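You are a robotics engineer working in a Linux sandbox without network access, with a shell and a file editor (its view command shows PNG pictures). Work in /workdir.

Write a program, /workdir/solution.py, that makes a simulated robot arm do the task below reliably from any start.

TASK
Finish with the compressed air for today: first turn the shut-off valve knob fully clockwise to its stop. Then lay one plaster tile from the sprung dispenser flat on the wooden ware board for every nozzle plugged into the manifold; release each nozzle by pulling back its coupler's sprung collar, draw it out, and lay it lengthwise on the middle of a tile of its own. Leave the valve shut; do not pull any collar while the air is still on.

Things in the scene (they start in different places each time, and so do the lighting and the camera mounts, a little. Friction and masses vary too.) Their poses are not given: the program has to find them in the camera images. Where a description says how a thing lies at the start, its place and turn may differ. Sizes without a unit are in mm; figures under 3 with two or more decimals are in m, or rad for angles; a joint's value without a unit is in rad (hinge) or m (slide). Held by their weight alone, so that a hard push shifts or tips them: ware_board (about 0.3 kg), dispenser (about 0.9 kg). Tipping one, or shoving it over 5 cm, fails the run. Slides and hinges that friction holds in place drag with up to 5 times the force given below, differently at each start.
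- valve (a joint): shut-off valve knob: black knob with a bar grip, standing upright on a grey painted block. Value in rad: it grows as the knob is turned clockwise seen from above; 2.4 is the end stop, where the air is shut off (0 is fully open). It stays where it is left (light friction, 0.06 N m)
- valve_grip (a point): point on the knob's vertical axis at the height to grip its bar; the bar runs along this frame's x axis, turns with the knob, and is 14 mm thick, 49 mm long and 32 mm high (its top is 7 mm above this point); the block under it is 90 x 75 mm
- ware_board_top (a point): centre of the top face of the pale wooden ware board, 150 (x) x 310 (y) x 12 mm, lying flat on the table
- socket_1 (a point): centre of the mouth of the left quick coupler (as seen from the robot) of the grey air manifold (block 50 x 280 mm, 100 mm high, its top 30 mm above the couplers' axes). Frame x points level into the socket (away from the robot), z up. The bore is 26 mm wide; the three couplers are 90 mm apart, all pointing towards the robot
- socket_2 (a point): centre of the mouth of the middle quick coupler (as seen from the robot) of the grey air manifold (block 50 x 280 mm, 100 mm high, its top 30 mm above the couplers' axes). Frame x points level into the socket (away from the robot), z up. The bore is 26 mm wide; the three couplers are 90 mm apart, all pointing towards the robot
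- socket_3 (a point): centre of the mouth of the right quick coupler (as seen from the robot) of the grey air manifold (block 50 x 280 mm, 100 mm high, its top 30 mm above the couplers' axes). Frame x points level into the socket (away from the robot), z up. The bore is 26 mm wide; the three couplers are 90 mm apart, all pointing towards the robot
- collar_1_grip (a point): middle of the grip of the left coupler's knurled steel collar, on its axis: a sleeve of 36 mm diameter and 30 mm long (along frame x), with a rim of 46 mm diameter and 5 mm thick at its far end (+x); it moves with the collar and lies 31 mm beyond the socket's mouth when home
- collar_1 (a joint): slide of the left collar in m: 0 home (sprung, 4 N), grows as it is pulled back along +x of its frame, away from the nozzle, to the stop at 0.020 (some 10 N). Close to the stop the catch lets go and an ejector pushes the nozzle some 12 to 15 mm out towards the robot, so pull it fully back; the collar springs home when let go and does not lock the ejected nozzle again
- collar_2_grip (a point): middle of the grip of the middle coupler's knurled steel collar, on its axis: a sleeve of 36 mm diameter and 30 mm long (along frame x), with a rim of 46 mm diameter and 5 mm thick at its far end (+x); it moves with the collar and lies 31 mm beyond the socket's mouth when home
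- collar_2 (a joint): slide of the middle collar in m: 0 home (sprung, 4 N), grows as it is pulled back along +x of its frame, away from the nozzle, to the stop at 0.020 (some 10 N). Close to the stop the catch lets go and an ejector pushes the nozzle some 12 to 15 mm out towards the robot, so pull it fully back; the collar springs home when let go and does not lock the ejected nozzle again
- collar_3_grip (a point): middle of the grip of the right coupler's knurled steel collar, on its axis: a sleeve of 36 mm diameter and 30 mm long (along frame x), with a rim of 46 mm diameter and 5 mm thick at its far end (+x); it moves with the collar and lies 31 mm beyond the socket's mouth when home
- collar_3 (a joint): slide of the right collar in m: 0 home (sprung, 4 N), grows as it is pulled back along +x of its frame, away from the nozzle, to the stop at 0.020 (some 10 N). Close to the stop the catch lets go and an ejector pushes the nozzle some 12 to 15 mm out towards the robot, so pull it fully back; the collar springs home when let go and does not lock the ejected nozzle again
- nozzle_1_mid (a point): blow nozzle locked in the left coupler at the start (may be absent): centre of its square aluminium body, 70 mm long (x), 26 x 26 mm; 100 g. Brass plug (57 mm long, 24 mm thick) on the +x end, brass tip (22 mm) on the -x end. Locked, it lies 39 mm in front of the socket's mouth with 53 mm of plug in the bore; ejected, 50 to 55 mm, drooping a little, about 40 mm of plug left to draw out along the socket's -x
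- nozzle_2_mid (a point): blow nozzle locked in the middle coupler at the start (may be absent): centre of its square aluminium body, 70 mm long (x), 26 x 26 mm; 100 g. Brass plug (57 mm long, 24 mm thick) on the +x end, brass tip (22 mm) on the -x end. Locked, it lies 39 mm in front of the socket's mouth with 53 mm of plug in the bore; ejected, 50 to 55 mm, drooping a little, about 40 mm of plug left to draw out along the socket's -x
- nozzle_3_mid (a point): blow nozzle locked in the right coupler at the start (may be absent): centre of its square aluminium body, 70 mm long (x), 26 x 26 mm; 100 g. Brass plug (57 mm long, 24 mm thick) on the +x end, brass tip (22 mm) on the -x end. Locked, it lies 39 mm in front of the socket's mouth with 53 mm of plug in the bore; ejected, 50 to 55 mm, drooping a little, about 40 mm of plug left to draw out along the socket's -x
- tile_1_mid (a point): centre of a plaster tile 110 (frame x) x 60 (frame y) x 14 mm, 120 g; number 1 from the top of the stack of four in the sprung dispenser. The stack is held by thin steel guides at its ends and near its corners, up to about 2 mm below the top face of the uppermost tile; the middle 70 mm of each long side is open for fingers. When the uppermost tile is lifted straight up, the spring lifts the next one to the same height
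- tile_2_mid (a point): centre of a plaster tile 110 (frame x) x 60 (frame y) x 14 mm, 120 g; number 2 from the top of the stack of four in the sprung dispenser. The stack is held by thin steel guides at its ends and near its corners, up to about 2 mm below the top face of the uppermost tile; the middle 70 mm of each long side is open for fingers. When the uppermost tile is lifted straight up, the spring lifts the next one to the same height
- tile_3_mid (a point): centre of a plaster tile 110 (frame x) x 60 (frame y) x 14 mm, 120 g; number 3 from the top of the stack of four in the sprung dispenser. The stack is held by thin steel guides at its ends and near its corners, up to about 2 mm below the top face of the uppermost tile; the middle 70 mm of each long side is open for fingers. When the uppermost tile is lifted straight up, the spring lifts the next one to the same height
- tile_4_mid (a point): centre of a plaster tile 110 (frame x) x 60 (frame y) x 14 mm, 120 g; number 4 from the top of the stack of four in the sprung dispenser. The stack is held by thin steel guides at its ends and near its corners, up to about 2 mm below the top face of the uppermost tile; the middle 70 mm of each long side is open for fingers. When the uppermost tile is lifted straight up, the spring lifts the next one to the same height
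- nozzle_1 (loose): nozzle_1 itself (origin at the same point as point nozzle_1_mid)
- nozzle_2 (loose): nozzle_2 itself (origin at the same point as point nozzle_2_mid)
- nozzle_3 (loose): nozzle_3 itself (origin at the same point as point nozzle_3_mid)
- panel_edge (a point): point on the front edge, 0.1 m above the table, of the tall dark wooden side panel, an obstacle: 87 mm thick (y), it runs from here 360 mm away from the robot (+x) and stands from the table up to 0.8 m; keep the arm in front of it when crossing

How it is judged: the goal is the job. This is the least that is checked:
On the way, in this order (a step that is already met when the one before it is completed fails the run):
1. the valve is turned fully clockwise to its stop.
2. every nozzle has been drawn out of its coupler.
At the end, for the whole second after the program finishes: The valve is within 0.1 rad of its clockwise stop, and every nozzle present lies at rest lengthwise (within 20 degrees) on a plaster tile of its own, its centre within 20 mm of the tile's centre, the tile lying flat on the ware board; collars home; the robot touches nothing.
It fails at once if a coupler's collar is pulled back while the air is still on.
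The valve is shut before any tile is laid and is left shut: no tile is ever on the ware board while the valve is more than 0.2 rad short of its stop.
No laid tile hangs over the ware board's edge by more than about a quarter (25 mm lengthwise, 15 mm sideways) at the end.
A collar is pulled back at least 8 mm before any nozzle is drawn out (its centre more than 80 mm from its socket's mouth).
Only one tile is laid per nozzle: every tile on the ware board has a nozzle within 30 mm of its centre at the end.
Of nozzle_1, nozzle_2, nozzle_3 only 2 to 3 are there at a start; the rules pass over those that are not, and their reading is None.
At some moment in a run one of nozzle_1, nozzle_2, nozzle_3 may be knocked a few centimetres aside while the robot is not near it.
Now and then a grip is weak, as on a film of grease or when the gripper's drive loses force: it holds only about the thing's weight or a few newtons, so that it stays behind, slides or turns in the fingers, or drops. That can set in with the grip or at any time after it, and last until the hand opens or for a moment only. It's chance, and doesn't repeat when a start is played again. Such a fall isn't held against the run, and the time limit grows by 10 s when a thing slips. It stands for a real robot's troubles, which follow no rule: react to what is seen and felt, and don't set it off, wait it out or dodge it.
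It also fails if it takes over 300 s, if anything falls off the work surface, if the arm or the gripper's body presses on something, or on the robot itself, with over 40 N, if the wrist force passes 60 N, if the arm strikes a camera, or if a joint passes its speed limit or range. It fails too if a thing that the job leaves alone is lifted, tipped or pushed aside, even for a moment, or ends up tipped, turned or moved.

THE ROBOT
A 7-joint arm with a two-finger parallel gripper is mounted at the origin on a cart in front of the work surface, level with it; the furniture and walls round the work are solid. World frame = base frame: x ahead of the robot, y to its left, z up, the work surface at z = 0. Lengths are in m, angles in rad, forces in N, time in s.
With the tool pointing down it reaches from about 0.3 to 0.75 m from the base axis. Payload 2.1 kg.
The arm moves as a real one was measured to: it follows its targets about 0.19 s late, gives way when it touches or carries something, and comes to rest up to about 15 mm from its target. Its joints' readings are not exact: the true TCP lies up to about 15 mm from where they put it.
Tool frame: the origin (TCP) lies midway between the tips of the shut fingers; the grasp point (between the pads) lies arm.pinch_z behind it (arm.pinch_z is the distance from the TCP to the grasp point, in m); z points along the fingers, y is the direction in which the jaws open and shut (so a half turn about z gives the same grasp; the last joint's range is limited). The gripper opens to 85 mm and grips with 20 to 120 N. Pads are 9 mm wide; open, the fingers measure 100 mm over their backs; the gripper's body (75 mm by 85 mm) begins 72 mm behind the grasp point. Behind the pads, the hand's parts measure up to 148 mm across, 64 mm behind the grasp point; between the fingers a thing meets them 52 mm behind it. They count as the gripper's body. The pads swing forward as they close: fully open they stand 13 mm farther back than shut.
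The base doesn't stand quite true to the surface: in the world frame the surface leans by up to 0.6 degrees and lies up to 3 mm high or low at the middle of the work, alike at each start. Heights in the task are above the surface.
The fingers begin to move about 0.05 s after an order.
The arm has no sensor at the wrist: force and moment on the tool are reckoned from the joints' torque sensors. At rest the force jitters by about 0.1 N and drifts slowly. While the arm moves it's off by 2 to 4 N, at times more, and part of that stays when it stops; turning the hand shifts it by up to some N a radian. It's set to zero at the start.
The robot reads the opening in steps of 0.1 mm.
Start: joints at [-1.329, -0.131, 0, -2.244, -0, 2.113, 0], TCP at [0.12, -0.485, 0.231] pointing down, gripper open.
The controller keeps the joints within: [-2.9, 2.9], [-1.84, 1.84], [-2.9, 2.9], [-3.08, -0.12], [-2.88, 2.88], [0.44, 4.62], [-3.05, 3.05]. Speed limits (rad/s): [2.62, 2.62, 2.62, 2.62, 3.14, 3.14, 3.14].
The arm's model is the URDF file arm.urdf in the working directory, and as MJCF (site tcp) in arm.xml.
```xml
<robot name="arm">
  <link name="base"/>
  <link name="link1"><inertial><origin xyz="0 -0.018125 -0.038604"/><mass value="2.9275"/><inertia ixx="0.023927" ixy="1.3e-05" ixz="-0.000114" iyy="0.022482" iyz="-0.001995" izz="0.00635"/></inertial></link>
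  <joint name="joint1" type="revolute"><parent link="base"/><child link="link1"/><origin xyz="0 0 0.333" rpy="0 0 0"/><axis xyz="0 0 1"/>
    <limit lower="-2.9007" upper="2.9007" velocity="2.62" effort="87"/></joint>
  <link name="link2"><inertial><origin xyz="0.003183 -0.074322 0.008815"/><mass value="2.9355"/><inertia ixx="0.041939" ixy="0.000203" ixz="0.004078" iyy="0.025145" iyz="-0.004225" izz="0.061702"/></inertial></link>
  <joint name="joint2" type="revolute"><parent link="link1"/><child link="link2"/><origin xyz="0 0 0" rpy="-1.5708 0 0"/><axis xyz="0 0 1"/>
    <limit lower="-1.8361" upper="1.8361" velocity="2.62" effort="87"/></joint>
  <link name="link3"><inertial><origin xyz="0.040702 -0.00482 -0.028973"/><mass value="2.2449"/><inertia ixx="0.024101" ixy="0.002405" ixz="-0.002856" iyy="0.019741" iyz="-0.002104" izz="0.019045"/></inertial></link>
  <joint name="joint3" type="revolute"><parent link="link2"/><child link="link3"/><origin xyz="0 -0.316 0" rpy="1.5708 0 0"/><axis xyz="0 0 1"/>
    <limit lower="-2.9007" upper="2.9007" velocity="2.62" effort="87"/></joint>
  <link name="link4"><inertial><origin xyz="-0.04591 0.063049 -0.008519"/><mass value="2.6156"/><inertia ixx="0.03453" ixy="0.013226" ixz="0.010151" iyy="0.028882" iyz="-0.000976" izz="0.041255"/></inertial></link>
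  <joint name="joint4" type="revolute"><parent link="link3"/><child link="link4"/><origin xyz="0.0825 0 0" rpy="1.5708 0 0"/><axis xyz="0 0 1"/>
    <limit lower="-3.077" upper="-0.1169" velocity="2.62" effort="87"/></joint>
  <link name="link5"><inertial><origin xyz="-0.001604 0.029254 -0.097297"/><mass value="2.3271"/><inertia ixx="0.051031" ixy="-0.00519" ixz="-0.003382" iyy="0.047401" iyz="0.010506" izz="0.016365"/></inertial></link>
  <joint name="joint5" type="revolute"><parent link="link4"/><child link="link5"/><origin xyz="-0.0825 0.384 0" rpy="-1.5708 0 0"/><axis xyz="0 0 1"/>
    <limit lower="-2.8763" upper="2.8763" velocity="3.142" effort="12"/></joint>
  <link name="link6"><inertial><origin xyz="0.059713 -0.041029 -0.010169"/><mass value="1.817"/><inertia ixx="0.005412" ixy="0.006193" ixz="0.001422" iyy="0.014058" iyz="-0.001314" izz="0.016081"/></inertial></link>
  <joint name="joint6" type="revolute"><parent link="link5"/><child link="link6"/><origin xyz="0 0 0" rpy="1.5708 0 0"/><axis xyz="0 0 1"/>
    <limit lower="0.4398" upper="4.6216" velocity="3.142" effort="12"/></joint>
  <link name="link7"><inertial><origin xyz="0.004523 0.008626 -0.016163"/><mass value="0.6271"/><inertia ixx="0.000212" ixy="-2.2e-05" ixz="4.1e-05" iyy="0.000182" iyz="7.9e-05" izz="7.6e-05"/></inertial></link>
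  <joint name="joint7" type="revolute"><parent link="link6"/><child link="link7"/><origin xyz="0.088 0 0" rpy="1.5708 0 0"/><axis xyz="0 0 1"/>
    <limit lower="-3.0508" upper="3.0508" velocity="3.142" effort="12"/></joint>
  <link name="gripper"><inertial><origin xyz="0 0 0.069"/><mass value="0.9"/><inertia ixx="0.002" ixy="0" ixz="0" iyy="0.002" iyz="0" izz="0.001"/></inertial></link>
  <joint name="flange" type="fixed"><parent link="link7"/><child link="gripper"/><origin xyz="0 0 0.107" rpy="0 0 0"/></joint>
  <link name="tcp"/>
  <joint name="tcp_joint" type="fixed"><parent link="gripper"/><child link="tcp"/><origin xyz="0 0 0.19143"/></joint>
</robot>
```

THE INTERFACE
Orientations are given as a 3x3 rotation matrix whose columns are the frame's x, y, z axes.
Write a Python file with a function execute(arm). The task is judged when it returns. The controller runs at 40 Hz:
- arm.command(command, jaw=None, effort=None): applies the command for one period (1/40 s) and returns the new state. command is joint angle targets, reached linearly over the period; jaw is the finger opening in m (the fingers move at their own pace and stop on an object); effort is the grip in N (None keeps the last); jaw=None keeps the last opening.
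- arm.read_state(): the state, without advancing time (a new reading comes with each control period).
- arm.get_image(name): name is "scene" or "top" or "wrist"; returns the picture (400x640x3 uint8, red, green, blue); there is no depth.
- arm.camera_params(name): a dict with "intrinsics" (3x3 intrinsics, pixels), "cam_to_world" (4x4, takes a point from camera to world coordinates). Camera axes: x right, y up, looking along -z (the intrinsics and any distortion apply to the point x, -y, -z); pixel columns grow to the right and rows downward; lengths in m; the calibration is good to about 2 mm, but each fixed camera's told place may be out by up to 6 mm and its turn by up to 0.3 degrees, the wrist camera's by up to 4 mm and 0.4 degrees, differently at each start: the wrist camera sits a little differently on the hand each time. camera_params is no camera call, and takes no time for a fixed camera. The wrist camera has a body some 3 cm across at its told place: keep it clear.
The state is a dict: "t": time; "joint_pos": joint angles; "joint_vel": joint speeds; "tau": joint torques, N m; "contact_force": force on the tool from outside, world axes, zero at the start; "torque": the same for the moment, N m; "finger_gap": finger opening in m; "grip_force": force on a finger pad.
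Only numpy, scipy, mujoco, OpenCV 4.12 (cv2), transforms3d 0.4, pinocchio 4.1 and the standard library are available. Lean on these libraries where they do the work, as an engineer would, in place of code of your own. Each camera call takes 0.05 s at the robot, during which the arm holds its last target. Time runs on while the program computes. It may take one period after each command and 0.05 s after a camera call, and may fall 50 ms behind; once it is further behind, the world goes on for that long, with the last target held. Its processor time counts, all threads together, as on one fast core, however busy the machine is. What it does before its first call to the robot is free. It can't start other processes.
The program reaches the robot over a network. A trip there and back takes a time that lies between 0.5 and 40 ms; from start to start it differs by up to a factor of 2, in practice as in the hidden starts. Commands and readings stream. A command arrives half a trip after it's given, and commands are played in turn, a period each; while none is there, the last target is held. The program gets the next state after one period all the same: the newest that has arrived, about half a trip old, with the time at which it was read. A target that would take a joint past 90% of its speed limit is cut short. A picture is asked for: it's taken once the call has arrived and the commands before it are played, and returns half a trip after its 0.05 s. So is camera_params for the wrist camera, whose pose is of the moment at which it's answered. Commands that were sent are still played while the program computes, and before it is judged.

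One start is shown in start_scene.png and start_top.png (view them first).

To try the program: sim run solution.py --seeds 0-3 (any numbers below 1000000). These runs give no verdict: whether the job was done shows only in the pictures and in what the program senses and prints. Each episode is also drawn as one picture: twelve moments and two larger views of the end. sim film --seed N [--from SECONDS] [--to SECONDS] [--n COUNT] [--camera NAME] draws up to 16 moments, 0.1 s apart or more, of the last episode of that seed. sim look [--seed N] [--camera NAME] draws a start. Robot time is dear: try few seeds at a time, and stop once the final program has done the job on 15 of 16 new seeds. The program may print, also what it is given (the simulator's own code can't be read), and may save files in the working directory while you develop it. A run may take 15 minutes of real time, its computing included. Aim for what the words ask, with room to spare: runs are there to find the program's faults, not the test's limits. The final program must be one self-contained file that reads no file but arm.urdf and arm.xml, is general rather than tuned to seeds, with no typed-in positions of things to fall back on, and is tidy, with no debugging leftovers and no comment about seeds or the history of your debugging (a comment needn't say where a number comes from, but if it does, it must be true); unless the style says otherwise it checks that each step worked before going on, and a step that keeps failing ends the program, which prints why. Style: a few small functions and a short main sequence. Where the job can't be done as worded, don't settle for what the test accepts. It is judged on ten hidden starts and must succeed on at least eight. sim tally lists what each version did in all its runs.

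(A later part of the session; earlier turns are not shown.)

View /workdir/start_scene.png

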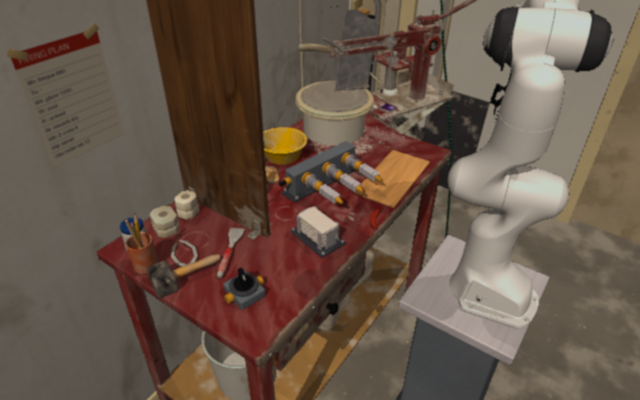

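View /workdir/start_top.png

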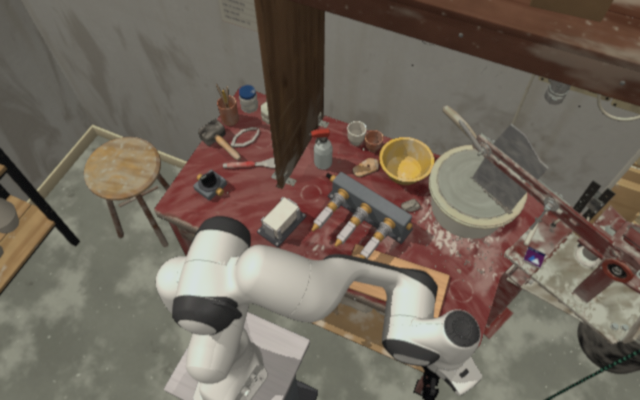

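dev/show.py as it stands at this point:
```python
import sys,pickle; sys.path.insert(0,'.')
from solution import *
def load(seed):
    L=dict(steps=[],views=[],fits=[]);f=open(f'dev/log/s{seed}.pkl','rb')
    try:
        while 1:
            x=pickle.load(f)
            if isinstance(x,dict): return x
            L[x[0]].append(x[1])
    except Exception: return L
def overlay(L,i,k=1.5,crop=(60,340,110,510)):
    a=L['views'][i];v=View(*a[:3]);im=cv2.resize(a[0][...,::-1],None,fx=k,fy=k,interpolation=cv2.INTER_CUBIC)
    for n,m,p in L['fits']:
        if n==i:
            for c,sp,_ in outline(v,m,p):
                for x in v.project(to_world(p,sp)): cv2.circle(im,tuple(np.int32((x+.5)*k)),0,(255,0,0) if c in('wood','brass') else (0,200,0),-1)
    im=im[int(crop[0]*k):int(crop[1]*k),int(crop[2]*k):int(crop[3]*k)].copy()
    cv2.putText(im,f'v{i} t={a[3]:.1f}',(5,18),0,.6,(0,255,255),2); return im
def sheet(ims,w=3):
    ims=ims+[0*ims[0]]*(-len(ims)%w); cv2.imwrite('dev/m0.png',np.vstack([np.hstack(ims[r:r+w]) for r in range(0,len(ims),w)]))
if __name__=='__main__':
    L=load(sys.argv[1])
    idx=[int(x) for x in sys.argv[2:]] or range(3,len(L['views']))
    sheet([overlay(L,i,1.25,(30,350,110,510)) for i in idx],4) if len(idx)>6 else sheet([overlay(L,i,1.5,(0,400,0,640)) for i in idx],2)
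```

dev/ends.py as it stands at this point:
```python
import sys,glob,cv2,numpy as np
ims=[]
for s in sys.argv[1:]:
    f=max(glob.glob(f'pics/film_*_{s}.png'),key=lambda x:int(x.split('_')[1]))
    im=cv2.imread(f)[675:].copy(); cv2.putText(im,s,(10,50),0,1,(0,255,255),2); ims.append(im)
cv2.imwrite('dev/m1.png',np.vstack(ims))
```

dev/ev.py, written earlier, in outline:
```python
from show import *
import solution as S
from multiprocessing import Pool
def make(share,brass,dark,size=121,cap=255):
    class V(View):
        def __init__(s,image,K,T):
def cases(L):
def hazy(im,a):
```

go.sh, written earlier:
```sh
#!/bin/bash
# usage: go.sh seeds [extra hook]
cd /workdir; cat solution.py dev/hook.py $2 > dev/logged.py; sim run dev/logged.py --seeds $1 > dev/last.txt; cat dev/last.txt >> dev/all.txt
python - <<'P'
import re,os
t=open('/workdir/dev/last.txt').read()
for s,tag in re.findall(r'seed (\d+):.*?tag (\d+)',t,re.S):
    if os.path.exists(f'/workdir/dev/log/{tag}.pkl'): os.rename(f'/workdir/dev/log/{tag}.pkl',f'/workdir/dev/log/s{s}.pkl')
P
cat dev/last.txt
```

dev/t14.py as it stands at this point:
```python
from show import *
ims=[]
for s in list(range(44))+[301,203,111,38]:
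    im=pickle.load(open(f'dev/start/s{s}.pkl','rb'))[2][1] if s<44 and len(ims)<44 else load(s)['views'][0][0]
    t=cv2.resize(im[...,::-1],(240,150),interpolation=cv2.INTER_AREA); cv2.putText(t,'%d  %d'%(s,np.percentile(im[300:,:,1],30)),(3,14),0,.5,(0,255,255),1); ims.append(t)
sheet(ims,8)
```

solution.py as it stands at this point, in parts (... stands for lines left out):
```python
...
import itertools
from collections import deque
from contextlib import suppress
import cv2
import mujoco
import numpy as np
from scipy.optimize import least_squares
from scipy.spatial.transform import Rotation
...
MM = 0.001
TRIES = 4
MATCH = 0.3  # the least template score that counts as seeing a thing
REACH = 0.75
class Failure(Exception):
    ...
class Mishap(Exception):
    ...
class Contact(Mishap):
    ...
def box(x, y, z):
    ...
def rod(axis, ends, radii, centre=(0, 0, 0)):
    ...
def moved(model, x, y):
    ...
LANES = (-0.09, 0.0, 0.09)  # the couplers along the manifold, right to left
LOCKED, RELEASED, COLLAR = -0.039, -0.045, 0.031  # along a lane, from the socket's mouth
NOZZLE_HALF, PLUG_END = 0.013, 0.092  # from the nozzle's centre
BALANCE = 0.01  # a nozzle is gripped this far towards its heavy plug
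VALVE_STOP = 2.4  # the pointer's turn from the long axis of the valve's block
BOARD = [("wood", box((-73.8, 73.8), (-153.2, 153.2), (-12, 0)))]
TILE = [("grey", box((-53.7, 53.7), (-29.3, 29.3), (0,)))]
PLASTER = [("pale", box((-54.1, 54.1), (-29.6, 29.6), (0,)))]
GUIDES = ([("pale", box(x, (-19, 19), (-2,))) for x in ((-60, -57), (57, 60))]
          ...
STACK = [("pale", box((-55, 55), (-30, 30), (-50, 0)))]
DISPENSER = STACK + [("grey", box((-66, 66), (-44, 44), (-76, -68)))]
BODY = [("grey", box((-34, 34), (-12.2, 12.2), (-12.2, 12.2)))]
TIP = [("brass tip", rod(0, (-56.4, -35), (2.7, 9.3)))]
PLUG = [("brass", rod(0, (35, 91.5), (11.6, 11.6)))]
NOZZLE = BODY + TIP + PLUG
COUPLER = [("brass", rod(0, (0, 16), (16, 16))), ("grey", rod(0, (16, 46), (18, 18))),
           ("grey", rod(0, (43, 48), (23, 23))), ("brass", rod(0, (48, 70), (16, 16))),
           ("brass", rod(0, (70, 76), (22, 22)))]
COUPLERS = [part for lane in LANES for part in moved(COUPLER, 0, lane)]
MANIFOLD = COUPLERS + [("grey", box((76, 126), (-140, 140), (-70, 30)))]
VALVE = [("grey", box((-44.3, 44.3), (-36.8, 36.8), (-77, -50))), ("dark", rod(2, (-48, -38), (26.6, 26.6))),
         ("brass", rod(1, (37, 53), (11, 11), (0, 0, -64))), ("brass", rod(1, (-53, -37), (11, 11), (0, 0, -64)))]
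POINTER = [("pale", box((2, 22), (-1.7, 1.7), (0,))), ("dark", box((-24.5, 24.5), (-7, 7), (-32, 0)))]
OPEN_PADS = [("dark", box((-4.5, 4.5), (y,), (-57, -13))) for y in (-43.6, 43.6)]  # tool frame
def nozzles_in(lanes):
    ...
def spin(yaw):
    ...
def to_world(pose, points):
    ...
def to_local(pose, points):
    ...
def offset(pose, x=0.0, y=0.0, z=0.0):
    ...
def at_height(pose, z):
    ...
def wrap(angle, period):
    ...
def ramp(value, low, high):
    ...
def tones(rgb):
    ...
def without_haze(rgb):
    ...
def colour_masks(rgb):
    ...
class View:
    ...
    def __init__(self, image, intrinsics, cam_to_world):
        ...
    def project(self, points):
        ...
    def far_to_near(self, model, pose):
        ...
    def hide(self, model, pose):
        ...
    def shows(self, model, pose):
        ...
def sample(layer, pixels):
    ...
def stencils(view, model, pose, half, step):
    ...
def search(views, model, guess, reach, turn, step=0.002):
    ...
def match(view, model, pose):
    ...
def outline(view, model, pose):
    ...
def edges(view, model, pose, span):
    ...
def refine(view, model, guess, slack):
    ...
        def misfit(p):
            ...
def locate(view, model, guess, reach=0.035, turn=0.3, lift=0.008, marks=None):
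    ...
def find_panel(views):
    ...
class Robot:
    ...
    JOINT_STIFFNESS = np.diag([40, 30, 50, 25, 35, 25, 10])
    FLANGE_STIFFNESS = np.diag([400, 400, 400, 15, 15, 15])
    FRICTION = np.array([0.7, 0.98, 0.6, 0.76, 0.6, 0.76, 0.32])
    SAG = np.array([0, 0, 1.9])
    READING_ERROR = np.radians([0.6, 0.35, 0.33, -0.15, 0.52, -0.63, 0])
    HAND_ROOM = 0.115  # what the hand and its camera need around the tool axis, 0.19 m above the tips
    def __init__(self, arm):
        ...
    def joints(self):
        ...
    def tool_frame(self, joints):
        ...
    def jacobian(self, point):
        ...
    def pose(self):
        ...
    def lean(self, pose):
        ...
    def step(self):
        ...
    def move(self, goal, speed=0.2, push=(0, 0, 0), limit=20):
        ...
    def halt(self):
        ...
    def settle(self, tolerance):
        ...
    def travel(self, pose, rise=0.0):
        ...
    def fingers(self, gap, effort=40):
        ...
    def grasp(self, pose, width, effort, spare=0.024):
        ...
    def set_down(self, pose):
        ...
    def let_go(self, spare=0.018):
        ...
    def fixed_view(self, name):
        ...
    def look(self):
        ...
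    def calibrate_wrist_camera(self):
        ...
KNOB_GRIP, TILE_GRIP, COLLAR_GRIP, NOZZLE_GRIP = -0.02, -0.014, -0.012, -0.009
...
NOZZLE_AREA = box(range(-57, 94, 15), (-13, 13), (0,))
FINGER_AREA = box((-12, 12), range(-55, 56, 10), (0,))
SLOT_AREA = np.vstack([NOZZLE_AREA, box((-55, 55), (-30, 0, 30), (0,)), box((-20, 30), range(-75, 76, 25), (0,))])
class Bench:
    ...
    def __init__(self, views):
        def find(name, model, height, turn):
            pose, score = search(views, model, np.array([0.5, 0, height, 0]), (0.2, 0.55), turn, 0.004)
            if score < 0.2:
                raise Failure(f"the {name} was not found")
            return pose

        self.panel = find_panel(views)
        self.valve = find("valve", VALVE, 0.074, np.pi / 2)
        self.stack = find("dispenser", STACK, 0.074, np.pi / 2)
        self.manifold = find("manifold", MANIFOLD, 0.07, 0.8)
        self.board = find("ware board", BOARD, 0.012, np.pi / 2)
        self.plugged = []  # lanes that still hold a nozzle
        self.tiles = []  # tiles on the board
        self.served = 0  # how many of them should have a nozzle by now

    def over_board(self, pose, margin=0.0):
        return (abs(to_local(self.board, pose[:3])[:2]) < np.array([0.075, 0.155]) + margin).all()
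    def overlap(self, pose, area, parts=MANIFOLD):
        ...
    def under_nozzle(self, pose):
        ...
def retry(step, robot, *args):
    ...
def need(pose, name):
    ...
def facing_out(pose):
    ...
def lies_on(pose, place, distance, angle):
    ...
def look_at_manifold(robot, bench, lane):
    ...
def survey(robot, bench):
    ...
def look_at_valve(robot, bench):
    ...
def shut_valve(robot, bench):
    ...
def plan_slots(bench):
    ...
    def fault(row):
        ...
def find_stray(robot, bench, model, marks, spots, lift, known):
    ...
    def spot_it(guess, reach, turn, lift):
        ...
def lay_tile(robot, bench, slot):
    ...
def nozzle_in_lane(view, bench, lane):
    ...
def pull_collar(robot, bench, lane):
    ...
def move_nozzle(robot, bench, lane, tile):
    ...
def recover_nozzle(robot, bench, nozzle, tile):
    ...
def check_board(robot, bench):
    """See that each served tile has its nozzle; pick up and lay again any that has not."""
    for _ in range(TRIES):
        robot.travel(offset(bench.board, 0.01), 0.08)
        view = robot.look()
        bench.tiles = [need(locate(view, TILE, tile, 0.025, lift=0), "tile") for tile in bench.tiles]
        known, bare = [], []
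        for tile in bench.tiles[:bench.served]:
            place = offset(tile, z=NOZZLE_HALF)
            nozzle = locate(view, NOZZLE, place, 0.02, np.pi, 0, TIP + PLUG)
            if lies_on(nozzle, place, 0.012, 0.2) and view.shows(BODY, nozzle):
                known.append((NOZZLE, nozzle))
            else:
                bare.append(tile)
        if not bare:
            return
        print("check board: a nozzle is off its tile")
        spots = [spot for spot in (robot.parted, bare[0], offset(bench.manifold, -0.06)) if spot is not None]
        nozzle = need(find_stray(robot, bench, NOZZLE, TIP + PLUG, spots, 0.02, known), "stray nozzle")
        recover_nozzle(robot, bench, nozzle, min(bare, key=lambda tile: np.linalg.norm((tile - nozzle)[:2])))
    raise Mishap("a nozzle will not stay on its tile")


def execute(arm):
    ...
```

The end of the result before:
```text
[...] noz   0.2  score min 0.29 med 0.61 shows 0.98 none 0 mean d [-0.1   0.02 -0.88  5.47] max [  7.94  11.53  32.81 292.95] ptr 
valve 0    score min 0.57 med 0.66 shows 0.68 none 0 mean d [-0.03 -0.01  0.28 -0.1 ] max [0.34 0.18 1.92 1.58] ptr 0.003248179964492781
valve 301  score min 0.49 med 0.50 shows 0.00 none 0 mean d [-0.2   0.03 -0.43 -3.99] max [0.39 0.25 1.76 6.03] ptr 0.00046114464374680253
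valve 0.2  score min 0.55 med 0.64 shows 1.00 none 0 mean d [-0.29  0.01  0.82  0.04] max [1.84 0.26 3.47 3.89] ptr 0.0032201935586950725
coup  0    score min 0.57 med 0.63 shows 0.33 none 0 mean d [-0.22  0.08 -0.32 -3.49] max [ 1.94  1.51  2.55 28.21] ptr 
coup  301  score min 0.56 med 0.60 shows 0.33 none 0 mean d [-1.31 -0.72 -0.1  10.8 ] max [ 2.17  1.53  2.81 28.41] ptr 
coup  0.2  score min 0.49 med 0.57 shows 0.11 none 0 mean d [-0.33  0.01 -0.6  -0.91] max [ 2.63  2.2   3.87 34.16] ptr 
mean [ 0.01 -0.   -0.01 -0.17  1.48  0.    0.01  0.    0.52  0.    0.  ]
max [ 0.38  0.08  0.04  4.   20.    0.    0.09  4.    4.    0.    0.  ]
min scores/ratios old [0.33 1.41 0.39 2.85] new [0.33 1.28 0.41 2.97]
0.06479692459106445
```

```bash
cd /workdir && python - <<'P'
s=open('solution.py').read()
def rep(a,b):
    global s
    assert s.count(a)==1,a
    s=s.replace(a,b)
rep('''        self.valve = find("valve", VALVE, 0.074, np.pi / 2)
        self.stack = find("dispenser", STACK, 0.074, np.pi / 2)
        self.manifold = find("manifold", MANIFOLD, 0.07, 0.8)
        self.board = find("ware board", BOARD, 0.012, np.pi / 2)
''','''        self.board = find("ware board", BOARD, 0.012, np.pi / 2)
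        self.stack = find("dispenser", STACK, 0.074, np.pi / 2)
        self.manifold = find("manifold", MANIFOLD, 0.07, 0.8)
        for view in views:  # its grey and brass look like the valve's
            view.hide(MANIFOLD, self.manifold)
        self.valve = find("valve", VALVE, 0.074, np.pi / 2)
''')
open('solution.py','w').write(s)
P
cat > dev/t15.py <<'P'
from show import *
import v16 as O
from multiprocessing import Pool
np.set_printoptions(precision=2,suppress=True,linewidth=200)
def one(s):
    sh=pickle.load(open(f'dev/start/s{s}.pkl','rb')); mk=lambda C:[C(x[1],x[2]['intrinsics'],x[2]['cam_to_world']) for x in sh[:2]]
    V=mk(View);B=Bench(V);Bo=O.Bench(mk(O.View));G=np.array([.5,0,.074,0])
    a=search(V,VALVE,G,(.2,.55),1.57,.004)[1];[v.hide(VALVE,B.valve) for v in V]
    return np.r_[s,a,a/search(V,VALVE,G,(.2,.55),1.57,.004)[1],(B.valve-Bo.valve)*[1000,1000,0,1]]
R=np.array(Pool(4).map(one,list(range(44))+[111,203])); print(R[R[:,2].argsort()[:4]]); print(R[abs(R[:,3:5]).max(1).argsort()[-3:]], abs(R[:,6]).max())
P
PYTHONPATH=$PYTHONPATH:dev python dev/t15.py; awk 'length>120{print FILENAME": "FNR}' solution.py; dev/go.sh 301,23,17 | grep -v -E "fingers|halt" | cut -c1-140;  python dev/ends.py 301 23 17
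```

View /workdir/dev/m1.png

```text
[[31.    0.33  1.72  0.    0.    0.    0.  ]
 [29.    0.36  1.83  0.    0.    0.    0.  ]
 [38.    0.39  1.97  0.   16.    0.    0.09]
 [21.    0.4   2.12  0.   20.    0.    0.09]]
[[38.    0.39  1.97  0.   16.    0.    0.09]
 [21.    0.4   2.12  0.   20.    0.    0.09]
 [35.    0.43  2.38 -4.   20.    0.    0.09]] 0.09239978392911152
seed 301: ran (109.67 s, 2.53 s of it while the program computed)
  peaks (forces smoothed over 0.04 s; joint_speed as a share of its limit): {'wrist_N': 20.01, 'joint_speed': 0.56}
  printed:
    tag 04336
    mount [-2.422  -0.2573  1.9773]
    rough [0.5949 0.1577] [ 0.46    0.296   0.074  -0.3696] [ 0.472   0.132   0.074  -0.0924] [ 0.488 -0.136  0.07   0.4  ] [ 0.496  -0.404 
       2.9 v3 BOARD [ 0.4994 -0.3932  0.0165  0.114 ] d [ 3.4 10.8  4.5 21.6] score 0.83 
       5.1 v4 COUPLERS [ 0.4942 -0.1238  0.0721  0.3813] d [  6.2  12.2   2.1 -18.7] score 0.58 
       5.1 v4 front [ 0.49   -0.2207  0.0709  0.3656] d [ 17.9   8.9  -1.2 -15.7] score 0.78 
       5.1 v4 front [ 0.4665 -0.1767  0.0718 -0.0611] d [  28.   -30.5   -0.2 -442.4] score -0.01 NONE
       5.1 v4 front [ 0.4241 -0.0556  0.0713  0.3893] d [19.   7.  -0.7  8. ] score 0.89 
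    plugged [-0.09, 0.09] slots [np.float64(-0.085), np.float64(0.115)]
       8.6 v5 VALVE [ 0.458   0.3217  0.0721 -0.3268] d [-2.  25.7 -1.9 42.8] score 0.50 
       8.6 valve reading 2.3150419114726093 short -1.2413623765317041
      21.4 v6 VALVE [ 0.4593  0.3215  0.0691 -0.324 ] d [ 1.3 -0.2 -3.1  2.7] score 0.51 
      21.4 valve reading 0.4296986828278804 short 0.01214182841423117
      23.8 v7 front [ 0.4688  0.1436  0.0753 -0.1028] d [ -3.2  11.6   1.3 -10.4] score 0.64 
      39.1 v8 TILE [ 0.5003 -0.4791  0.0322  0.1132] d [ 1.2 -0.3  1.7 -0.8] score 0.77 
      41.2 v9 COUPLERS [ 0.4951 -0.1225  0.0693  0.3586] d [  0.8   1.3  -2.8 -22.7] score 0.62 
      41.2 v9 front [ 0.4908 -0.2211  0.0715  0.3777] d [20.3  6.7  2.3 19.1] score 0.79 
      49.4 v10 COUPLERS [ 0.4951 -0.1226  0.0685  0.3847] d [ 0.  -0.1 -0.7 26. ] score 0.65 
      49.4 v10 front [ 0.4775 -0.2266  0.0691  0.3754] d [ 4.2  2.   0.5 -9.3] score 0.80 
      54.9 v11 front [ 0.4285 -0.2466  0.0694  0.3729] d [ -0.    0.3   3.9 -11.8] score 0.67 
      65.2 v12 TILE [ 0.5    -0.4787  0.0322  0.1159] d [-0.3  0.5  0.   2.7] score 0.67 
      65.2 v12 NOZZLE [ 0.5014 -0.4792  0.0452  0.1081] d [ 1.4 -0.6 -0.  -7.9] score 0.69 
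      69.1 v13 front [ 0.4688  0.1436  0.0752 -0.1019] d [-0.1  0.   1.2  0.9] score 0.63 
      82.6 v14 TILE [ 0.4767 -0.2808  0.0313  0.1177] d [ 0.3 -0.7  0.8  3.7] score 0.76 
      84.5 v15 COUPLERS [ 0.4936 -0.1238  0.0704  0.3787] d [-1.5 -1.2  1.9 -6. ] score 0.61 
      84.5 v15 front [ 0.4228 -0.0543  0.0712  0.3762] d [18.2  8.   0.8 -2.5] score 0.90 
      92.7 v16 COUPLERS [ 0.4943 -0.123   0.0707  0.3674] d [  0.7   0.8   0.3 -11.2] score 0.59 
      92.7 v16 front [ 0.4094 -0.0597  0.0682  0.3753] d [ 3.5  0.8 -2.6  7.8] score 0.91 
      98.1 v17 front [ 0.3604 -0.0776  0.068   0.3608] d [-1.2  0.2  0.4 -6.6] score 0.57 
     108.1 v18 TILE [ 0.5    -0.4787  0.0322  0.1169] d [-0.  0.  0.  1.] score 0.66 
     108.1 v18 TILE [ 0.478  -0.2824  0.0313  0.1164] d [ 1.3 -1.6  0.  -1.3] score 0.76 
     108.1 v18 NOZZLE [ 0.5014 -0.4792  0.0452  0.1076] d [ 1.4 -0.6  0.  -9.3] score 0.68 
     108.1 v18 NOZZLE [ 0.4795 -0.2822  0.0443  0.1246] d [1.5 0.2 0.  8.2] score 0.67 
    Done: the valve is shut and 2 nozzles lie on their tiles
     108.1 end
seed 23: ran (158.58 s, 4.08 s of it while the program computed)
  peaks (forces smoothed over 0.04 s; joint_speed as a share of its limit): {'wrist_N': 20.23, 'joint_speed': 0.64}
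  printed:
    tag 83390
    mount [-2.1776  0.8548  5.7324]
    rough [0.5984 0.1529] [ 0.52    0.224   0.074  -0.6468] [0.452  0.06   0.074  0.0924] [ 0.532 -0.144  0.07  -0.1  ] [ 0.464  -0.34    0.
       3.0 v3 BOARD [ 0.465  -0.3401  0.0174  0.0133] d [  1.   -0.1   5.4 -79.1] score 0.75 
       4.9 v4 COUPLERS [ 0.5372 -0.1359  0.0716 -0.1004] d [ 5.2  8.1  1.6 -0.4] score 0.64 
       4.9 v4 front [ 0.4887 -0.2195  0.072  -0.1108] d [ 20.2  -0.1   0.4 -10.4] score 0.73 
       4.9 v4 front [ 0.4978 -0.1304  0.073  -0.0984] d [20.2 -0.6  1.4  2. ] score 0.92 
       4.9 v4 front [ 0.5065 -0.043   0.0721 -0.0954] d [20.  -2.7  0.5  5. ] score 0.92 
    plugged [-0.09, 0.0, 0.09] slots [np.float64(-0.115), np.float64(-0.023), np.float64(0.07)]
       9.4 v5 VALVE [ 0.516   0.2494  0.0735 -0.652 ] d [-4.  25.4 -0.5 -5.2] score 0.77 
       9.4 valve reading 1.8103359089850553 short -1.4208659950988718
      22.0 v6 VALVE [ 0.5148  0.2491  0.0757 -0.6577] d [-1.2 -0.3  2.2 -5.7] score 0.77 
      22.0 valve reading 0.08567095926551442 short 0.0018053004189750865
      24.8 v7 front [0.4474 0.067  0.0761 0.059 ] d [ -4.6   7.    2.1 -33.4] score 0.83 
      38.1 v8 TILE [ 0.4564 -0.4548  0.0344  0.0116] d [-0.2  0.4  3.  -1.6] score 0.95 
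      40.9 v9 front [0.4473 0.0671 0.0762 0.0589] d [-0.1  0.2  2.2 -0.1] score 0.81 
      53.7 v10 TILE [ 0.4558 -0.362   0.0326  0.0117] d [ 0.4  0.7  1.2 -1.6] score 0.95 
      55.4 v11 COUPLERS [ 0.5389 -0.136   0.0716 -0.1107] d [  1.7  -0.1  -0.  -10.2] score 0.67 
      55.4 v11 front [ 0.489  -0.2202  0.0721 -0.0993] d [19.6 -1.3  0.4 11.3] score 0.70 
      64.1 v12 COUPLERS [ 0.5382 -0.136   0.0713 -0.1002] d [-0.8  0.  -0.4 10.5] score 0.67 
      64.1 v12 front [ 0.4752 -0.2188  0.0692 -0.1031] d [ 5.7  0.7 -2.1 -2.9] score 0.71 
      69.6 v13 front [ 0.4212 -0.2128  0.0696 -0.1138] d [ -0.6   1.7   1.2 -13.6] score 0.79 
      79.6 v14 TILE [ 0.4562 -0.4525  0.0344  0.0101] d [-0.1  2.3  0.  -1.6] score 0.81 
      79.6 v14 TILE [ 0.4563 -0.3613  0.0326  0.0116] d [ 0.5  0.7  0.  -0.1] score 0.96 
      79.6 v14 NOZZLE [ 0.4573 -0.4522  0.0474  0.0058] d [ 1.   0.4 -0.  -4.3] score 0.67 
      82.3 v15 front [0.4472 0.0672 0.0761 0.0593] d [-0.1  0.   2.1  0.4] score 0.81 
      87.2 STRAY SEARCH
      88.6 v16 PLASTER [ 0.3005  0.1652  0.0826 -1.5697] d [ -149.4    97.2    20.2 -1628.5] score 0.41 
      91.3 v17 PLASTER [ 0.302   0.1649  0.074  -1.5609] d [ 1.5 -0.2 -8.6  8.8] score 0.27 NONE
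      91.3 stray None
    lay tile: no stray tile can be picked up, so the dispenser's top one is taken
      93.6 v18 front [0.4472 0.0685 0.0762 0.0596] d [-0.   1.3  2.2  0.3] score 0.81 
     105.9 v19 TILE [ 0.4546 -0.2692  0.0321  0.0119] d [ 0.5  1.   0.7 -1.3] score 0.95 
     107.6 v20 COUPLERS [ 0.5373 -0.136   0.0713 -0.0994] d [-0.9  0.   0.   0.8] score 0.64 
     107.6 v20 front [ 0.4978 -0.1307  0.0724 -0.1063] d [20.2 -0.7  1.1 -6.9] score 0.93 
     115.7 v21 COUPLERS [ 0.5374 -0.1359  0.0713 -0.1   ] d [ 0.1  0.  -0.  -0.6] score 0.63 
     115.7 v21 front [ 0.4835 -0.1294  0.0695 -0.1094] d [ 5.8  0.5 -1.8 -9.4] score 0.92 
     121.2 v22 front [ 0.4288 -0.1235  0.0694 -0.1194] d [ -1.2   1.3   1.  -19.4] score 0.82 
     130.9 v23 TILE [ 0.4562 -0.4525  0.0344  0.0097] d [-0.   0.   0.  -0.4] score 0.81 
     130.9 v23 TILE [ 0.4562 -0.3612  0.0326  0.0109] d [-0.1  0.1  0.  -0.7] score 0.85 
     130.9 v23 TILE [ 0.4562 -0.2698  0.0321  0.011 ] d [ 1.6 -0.5  0.  -1. ] score 0.95 
     130.9 v23 NOZZLE [ 0.4574 -0.4519  0.0474  0.0004] d [ 1.1  0.5 -0.  -9.3] score 0.69 
     130.9 v23 NOZZLE [ 0.4587 -0.36    0.0456 -0.0083] d [  2.5   1.2  -0.  -19.3] score 0.65 
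     133.4 v24 COUPLERS [ 0.5365 -0.1359  0.0709 -0.0991] d [-0.9  0.  -0.4  0.9] score 0.63 
     133.4 v24 front [ 0.5059 -0.0409  0.0718 -0.1026] d [20.2 -0.4  0.9 -3.5] score 0.92 
     141.6 v25 COUPLERS [ 0.5364 -0.1358  0.0712 -0.0999] d [-0.1  0.2  0.3 -0.8] score 0.62 
     141.6 v25 front [ 0.4916 -0.0394  0.0691 -0.1046] d [ 5.9  0.8 -2.1 -4.7] score 0.91 
     147.1 v26 front [ 0.4365 -0.0353  0.0688 -0.1076] d [-1.5  0.5  0.5 -7.7] score 0.81 
     156.8 v27 TILE [ 0.4562 -0.4527  0.0344  0.0097] d [-0.  -0.2  0.  -0. ] score 0.81 
     156.8 v27 TILE [ 0.4561 -0.3613  0.0326  0.0094] d [-0.1 -0.1  0.  -1.5] score 0.86 
     156.8 v27 TILE [ 0.4561 -0.2698  0.0321  0.0115] d [-0.1 -0.   0.   0.5] score 0.86 
     156.8 v27 NOZZLE [ 0.4575 -0.4522  0.0474  0.0018] d [ 1.2  0.5 -0.  -7.9] score 0.67 
     156.8 v27 NOZZLE [ 0.459  -0.361   0.0456  0.0048] d [ 2.9  0.3 -0.  -4.6] score 0.67 
     156.8 v27 NOZZLE [ 0.4598 -0.2696  0.0451  0.0153] d [ 3.7  0.2 -0.   3.8] score 0.63 
    Done: the valve is shut and 3 nozzles lie on their tiles
     156.8 end
seed 17: ran (124.25 s, 4.07 s of it while the program computed)
  peaks (forces smoothed over 0.04 s; joint_speed as a share of its limit): {'wrist_N': 20.28, 'joint_speed': 0.56}
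  printed:
    tag 05725
    mount [ 1.2993 -0.2349  4.9563]
    rough [0.5992 0.1694] [ 0.452   0.176   0.074  -0.2772] [ 0.448   0.324   0.074  -0.2772] [ 0.536 -0.048  0.07   0.   ] [ 0.468 -0.316  
       3.3 v3 BOARD [ 0.4638 -0.3178  0.0168  0.0184] d [-4.2 -1.8  4.8 18.4] score 0.92 
       5.3 v4 COUPLERS [ 0.5367 -0.0449  0.0698 -0.0336] d [  0.7   3.1  -0.2 -33.6] score 0.66 
       5.3 v4 front [ 0.4939 -0.1327  0.0704 -0.0405] d [20.2  0.1  0.6 -7. ] score 0.84 
       5.3 v4 front [ 0.4295 -0.0579 -0.0542 -0.327 ] d [ -47.3  -15.  -124.  -293.5] score 0.09 NONE
       5.3 v4 front [ 0.4995  0.0455  0.0707 -0.0259] d [19.8 -1.6  0.9  7.7] score 0.91 
    plugged [-0.09, 0.09] slots [np.float64(-0.085), np.float64(0.115)]
       8.3 v5 VALVE [ 0.4479  0.1854  0.0744 -0.2071] d [-4.1  9.4  0.4 70.1] score 0.71 
       8.3 valve reading 2.3224145268529752 short -1.353627275835791
      20.8 v6 VALVE [ 0.4483  0.1852  0.0738 -0.2063] d [ 0.4 -0.2 -0.6  0.8] score 0.71 
      20.8 valve reading 0.5380947960481461 short 0.0028014388468626805
      22.5 v7 front [ 0.4399  0.3307  0.0749 -0.3097] d [ -8.1   6.7   0.9 -32.5] score 0.77 
      37.5 v8 TILE [ 0.4561 -0.4027  0.032   0.0186] d [0.8 0.3 1.2 0.2] score 0.96 
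      39.5 v9 COUPLERS [ 0.538  -0.0448  0.0693 -0.033 ] d [ 1.3  0.1 -0.5  0.6] score 0.69 
      39.5 v9 front [ 0.4947 -0.1339  0.0706 -0.034 ] d [19.6 -1.1  1.3 -1. ] score 0.93 
      47.7 v10 COUPLERS [ 0.538  -0.0446  0.0693 -0.0322] d [0.  0.2 0.1 0.8] score 0.68 
      47.7 v10 front [ 0.4801 -0.1334  0.0676 -0.0375] d [ 5.  -0.8 -1.8 -5.3] score 0.93 
      53.1 v11 front [ 0.4273 -0.1302  0.069  -0.0627] d [  0.1   0.9   2.6 -30.5] score 0.83 
      63.3 v12 TILE [ 0.4558 -0.4014  0.032   0.0209] d [-0.3  1.3  0.   2.3] score 0.63 
      63.3 v12 NOZZLE [ 0.4349 -0.39    0.045  -3.1574] d [  -20.9    11.4     0.  -3178.3] score 0.37 
    check board: a nozzle is off its tile
      63.3 STRAY SEARCH
      64.8 v13 NOZZLE [ 0.3991 -0.3943  0.044   0.0367] d [-68.    8.5   7.2  19. ] score 0.78 
      67.3 v14 NOZZLE [ 0.3995 -0.3955  0.0421  0.0378] d [ 0.3 -1.1 -1.9  1. ] score 0.78 
      67.3 stray [ 0.3995 -0.3955  0.0421  0.0378]
      79.3 v15 TILE [ 0.4555 -0.4014  0.032   0.0214] d [-0.4 -0.   0.   0.5] score 0.82 
      79.3 v15 NOZZLE [ 0.4557 -0.4003  0.045   0.0243] d [ 0.2  1.1 -0.   2.9] score 0.67 
      82.9 v16 front [ 0.4396  0.3308  0.0749 -0.3098] d [-0.2  0.1  0.9 -0.1] score 0.76 
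      97.1 v17 TILE [ 0.4524 -0.2024  0.0303  0.0179] d [ 0.7  0.6 -0.5 -0.5] score 0.95 
      99.0 v18 COUPLERS [ 0.5355 -0.0443  0.0706 -0.0298] d [-2.6  0.3  1.3  2.4] score 0.63 
      99.0 v18 front [ 0.4983  0.0465  0.0694 -0.0341] d [20.2 -0.9 -1.2 -4.4] score 0.92 
     107.1 v19 COUPLERS [ 0.5356 -0.0448  0.0699 -0.0306] d [ 0.1 -0.4 -0.7 -0.9] score 0.62 
     107.1 v19 front [ 0.4838  0.0468  0.0663 -0.0364] d [ 5.4 -0.2 -3.6 -5.8] score 0.92 
     112.6 v20 front [ 0.4302  0.0479  0.0683 -0.0474] d [ -0.3  -0.3   1.3 -16.7] score 0.82 
     122.6 v21 TILE [ 0.4554 -0.4014  0.032   0.0215] d [-0.1 -0.   0.   0. ] score 0.82 
     122.6 v21 TILE [ 0.454  -0.2025  0.0303  0.014 ] d [ 1.6 -0.1  0.  -3.9] score 0.83 
     122.6 v21 NOZZLE [ 0.4556 -0.4002  0.045   0.0227] d [ 0.3  1.2 -0.   1.3] score 0.67 
     122.6 v21 NOZZLE [ 0.4559 -0.2026  0.0433  0.01  ] d [ 1.9 -0.1 -0.  -4. ] score 0.66 
    Done: the valve is shut and 2 nozzles lie on their tiles
     122.6 end
seed 17 drawn, picture: /workdir/pics/film_96_17.png
seed 23 drawn, picture: /workdir/pics/film_96_23.png
seed 301 drawn, picture: /workdir/pics/film_96_301.png
3 run
```

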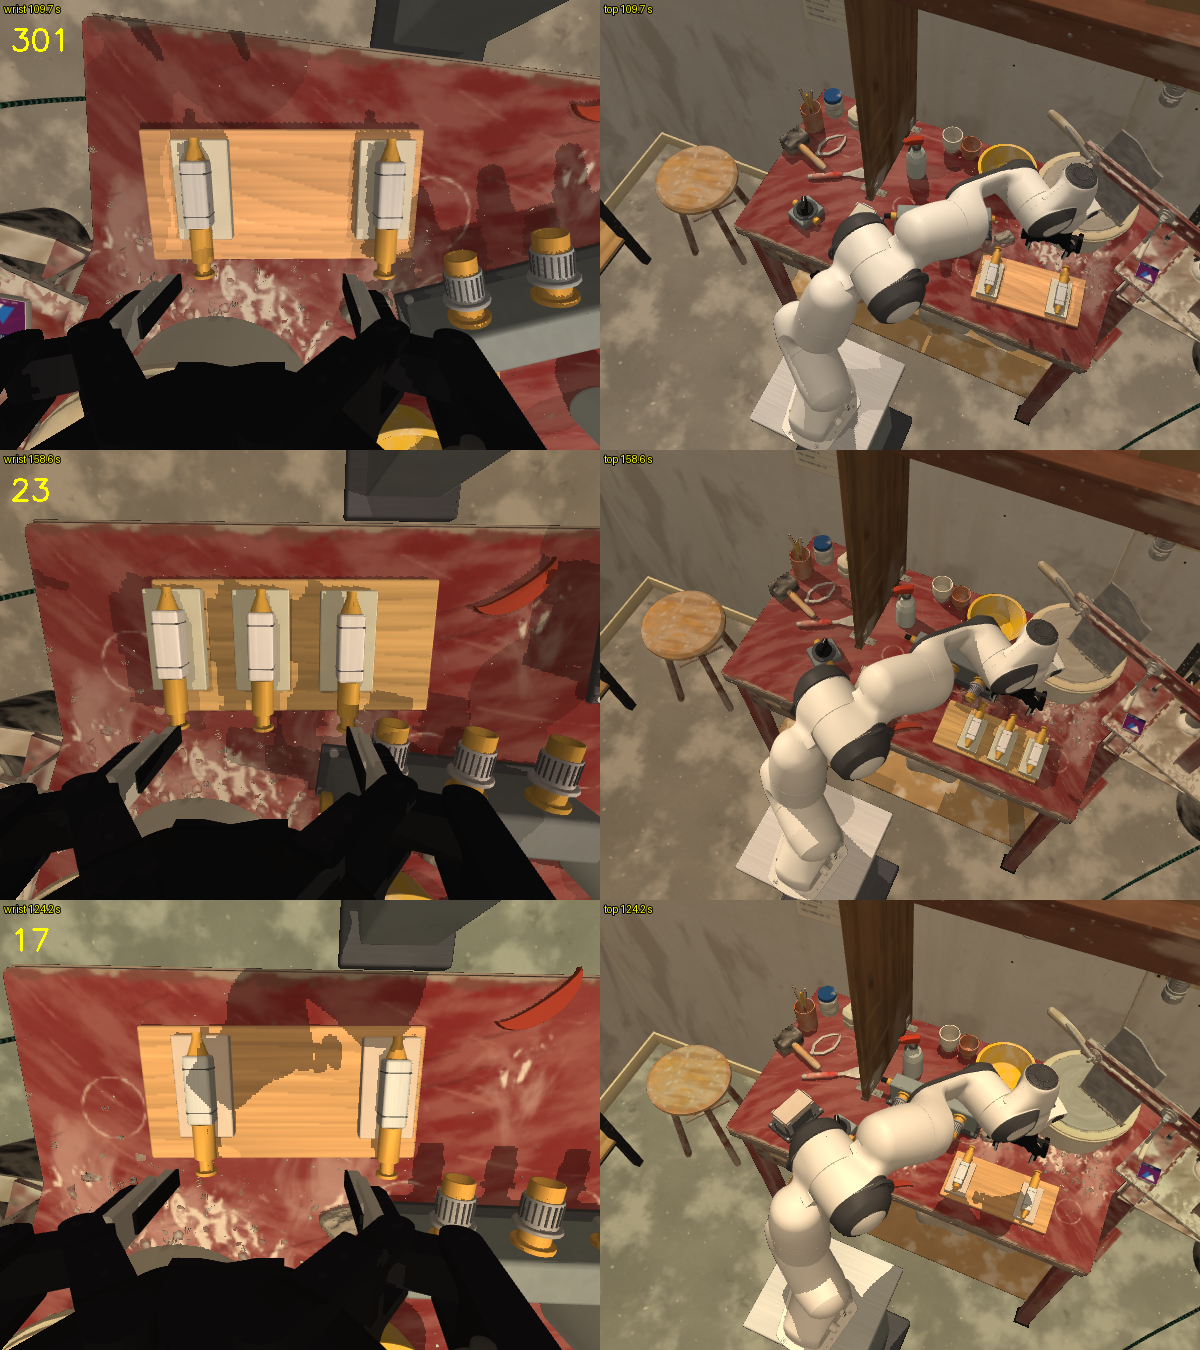

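```bash
cd /workdir && cat > dev/t16.py <<'P'
from ev import *
def one(s):
    L=load(s); out=[]; n=len(L['views'])-1; v=View(*L['views'][n][:3])
    P=[p for k,m,p in L['fits'] if k==n and len(m)==3]
    for p in P:
        for dx,dy in [(0,0),(.005,.005)]+[(d,y) for d in (-.09,-.075,-.06,-.045,-.03,.03,.045,.06,.075,.09) for y in (0,.01)]:
            place=offset(p,dx,dy); r=[]
            for reach,m in ((.02,BODY),(.05,NOZZLE)):
                q=locate(v,NOZZLE,place,reach,np.pi,0,TIP+PLUG); r.append(bool(lies_on(q,place,.012,.2) and v.shows(m,q)))
            out.append((abs(dx)<.01,*r))
    return out
R=np.array(sum(Pool(4).map(one,(1,3,9,17,19,23,38,111,203,301)),[]))
print('in place: accepted old/new',R[R[:,0],1:].sum(0),'of',R[:,0].sum(),'| displaced: accepted',R[~R[:,0],1:].sum(0),'of',(~R[:,0]).sum())
P
time PYTHONPATH=$PYTHONPATH:dev python dev/t16.py
```

```text
in place: accepted old/new [52 52] of 52 | displaced: accepted [8 0] of 520

real	1m47.541s
user	5m38.264s
sys	0m0.670s
```

```bash
cd /workdir && python - <<'P'
s=open('solution.py').read()
def rep(a,b):
    global s
    assert s.count(a)==1,a
    s=s.replace(a,b)
rep("locate(view, NOZZLE, place, 0.02, np.pi, 0, TIP + PLUG)","locate(view, NOZZLE, place, 0.05, np.pi, 0, TIP + PLUG)")
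rep("and view.shows(BODY, nozzle):","and view.shows(NOZZLE, nozzle):")
open('solution.py','w').write(s)
P
md5sum solution.py; sim run solution.py --seeds 400-403 2>&1 | tee -a dev/val.txt; rm dev/m1.png; python dev/ends.py 400 401 402 403
```

View /workdir/dev/m1.png

```text
ddf91d382c0c9c06df33c6c76e907595  solution.py
seed 400: ran (155.18 s, 3.27 s of it while the program computed)
  peaks (forces smoothed over 0.04 s; joint_speed as a share of its limit): {'wrist_N': 20.29, 'joint_speed': 0.58}
  printed:
    Done: the valve is shut and 3 nozzles lie on their tiles
seed 401: ran (154.87 s, 3.33 s of it while the program computed)
  peaks (forces smoothed over 0.04 s; joint_speed as a share of its limit): {'wrist_N': 19.94, 'joint_speed': 0.59}
  printed:
    Done: the valve is shut and 3 nozzles lie on their tiles
seed 402: ran (161.69 s, 3.52 s of it while the program computed)
  peaks (forces smoothed over 0.04 s; joint_speed as a share of its limit): {'wrist_N': 20.0, 'joint_speed': 0.6}
  printed:
    Done: the valve is shut and 3 nozzles lie on their tiles
seed 403: ran (147.17 s, 3.82 s of it while the program computed)
  peaks (forces smoothed over 0.04 s; joint_speed as a share of its limit): {'wrist_N': 20.44, 'joint_speed': 0.56}
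  printed:
    Done: the valve is shut and 3 nozzles lie on their tiles
seed 400 drawn, picture: /workdir/pics/film_100_400.png
seed 401 drawn, picture: /workdir/pics/film_100_401.png
seed 402 drawn, picture: /workdir/pics/film_100_402.png
seed 403 drawn, picture: /workdir/pics/film_100_403.png
4 run
```

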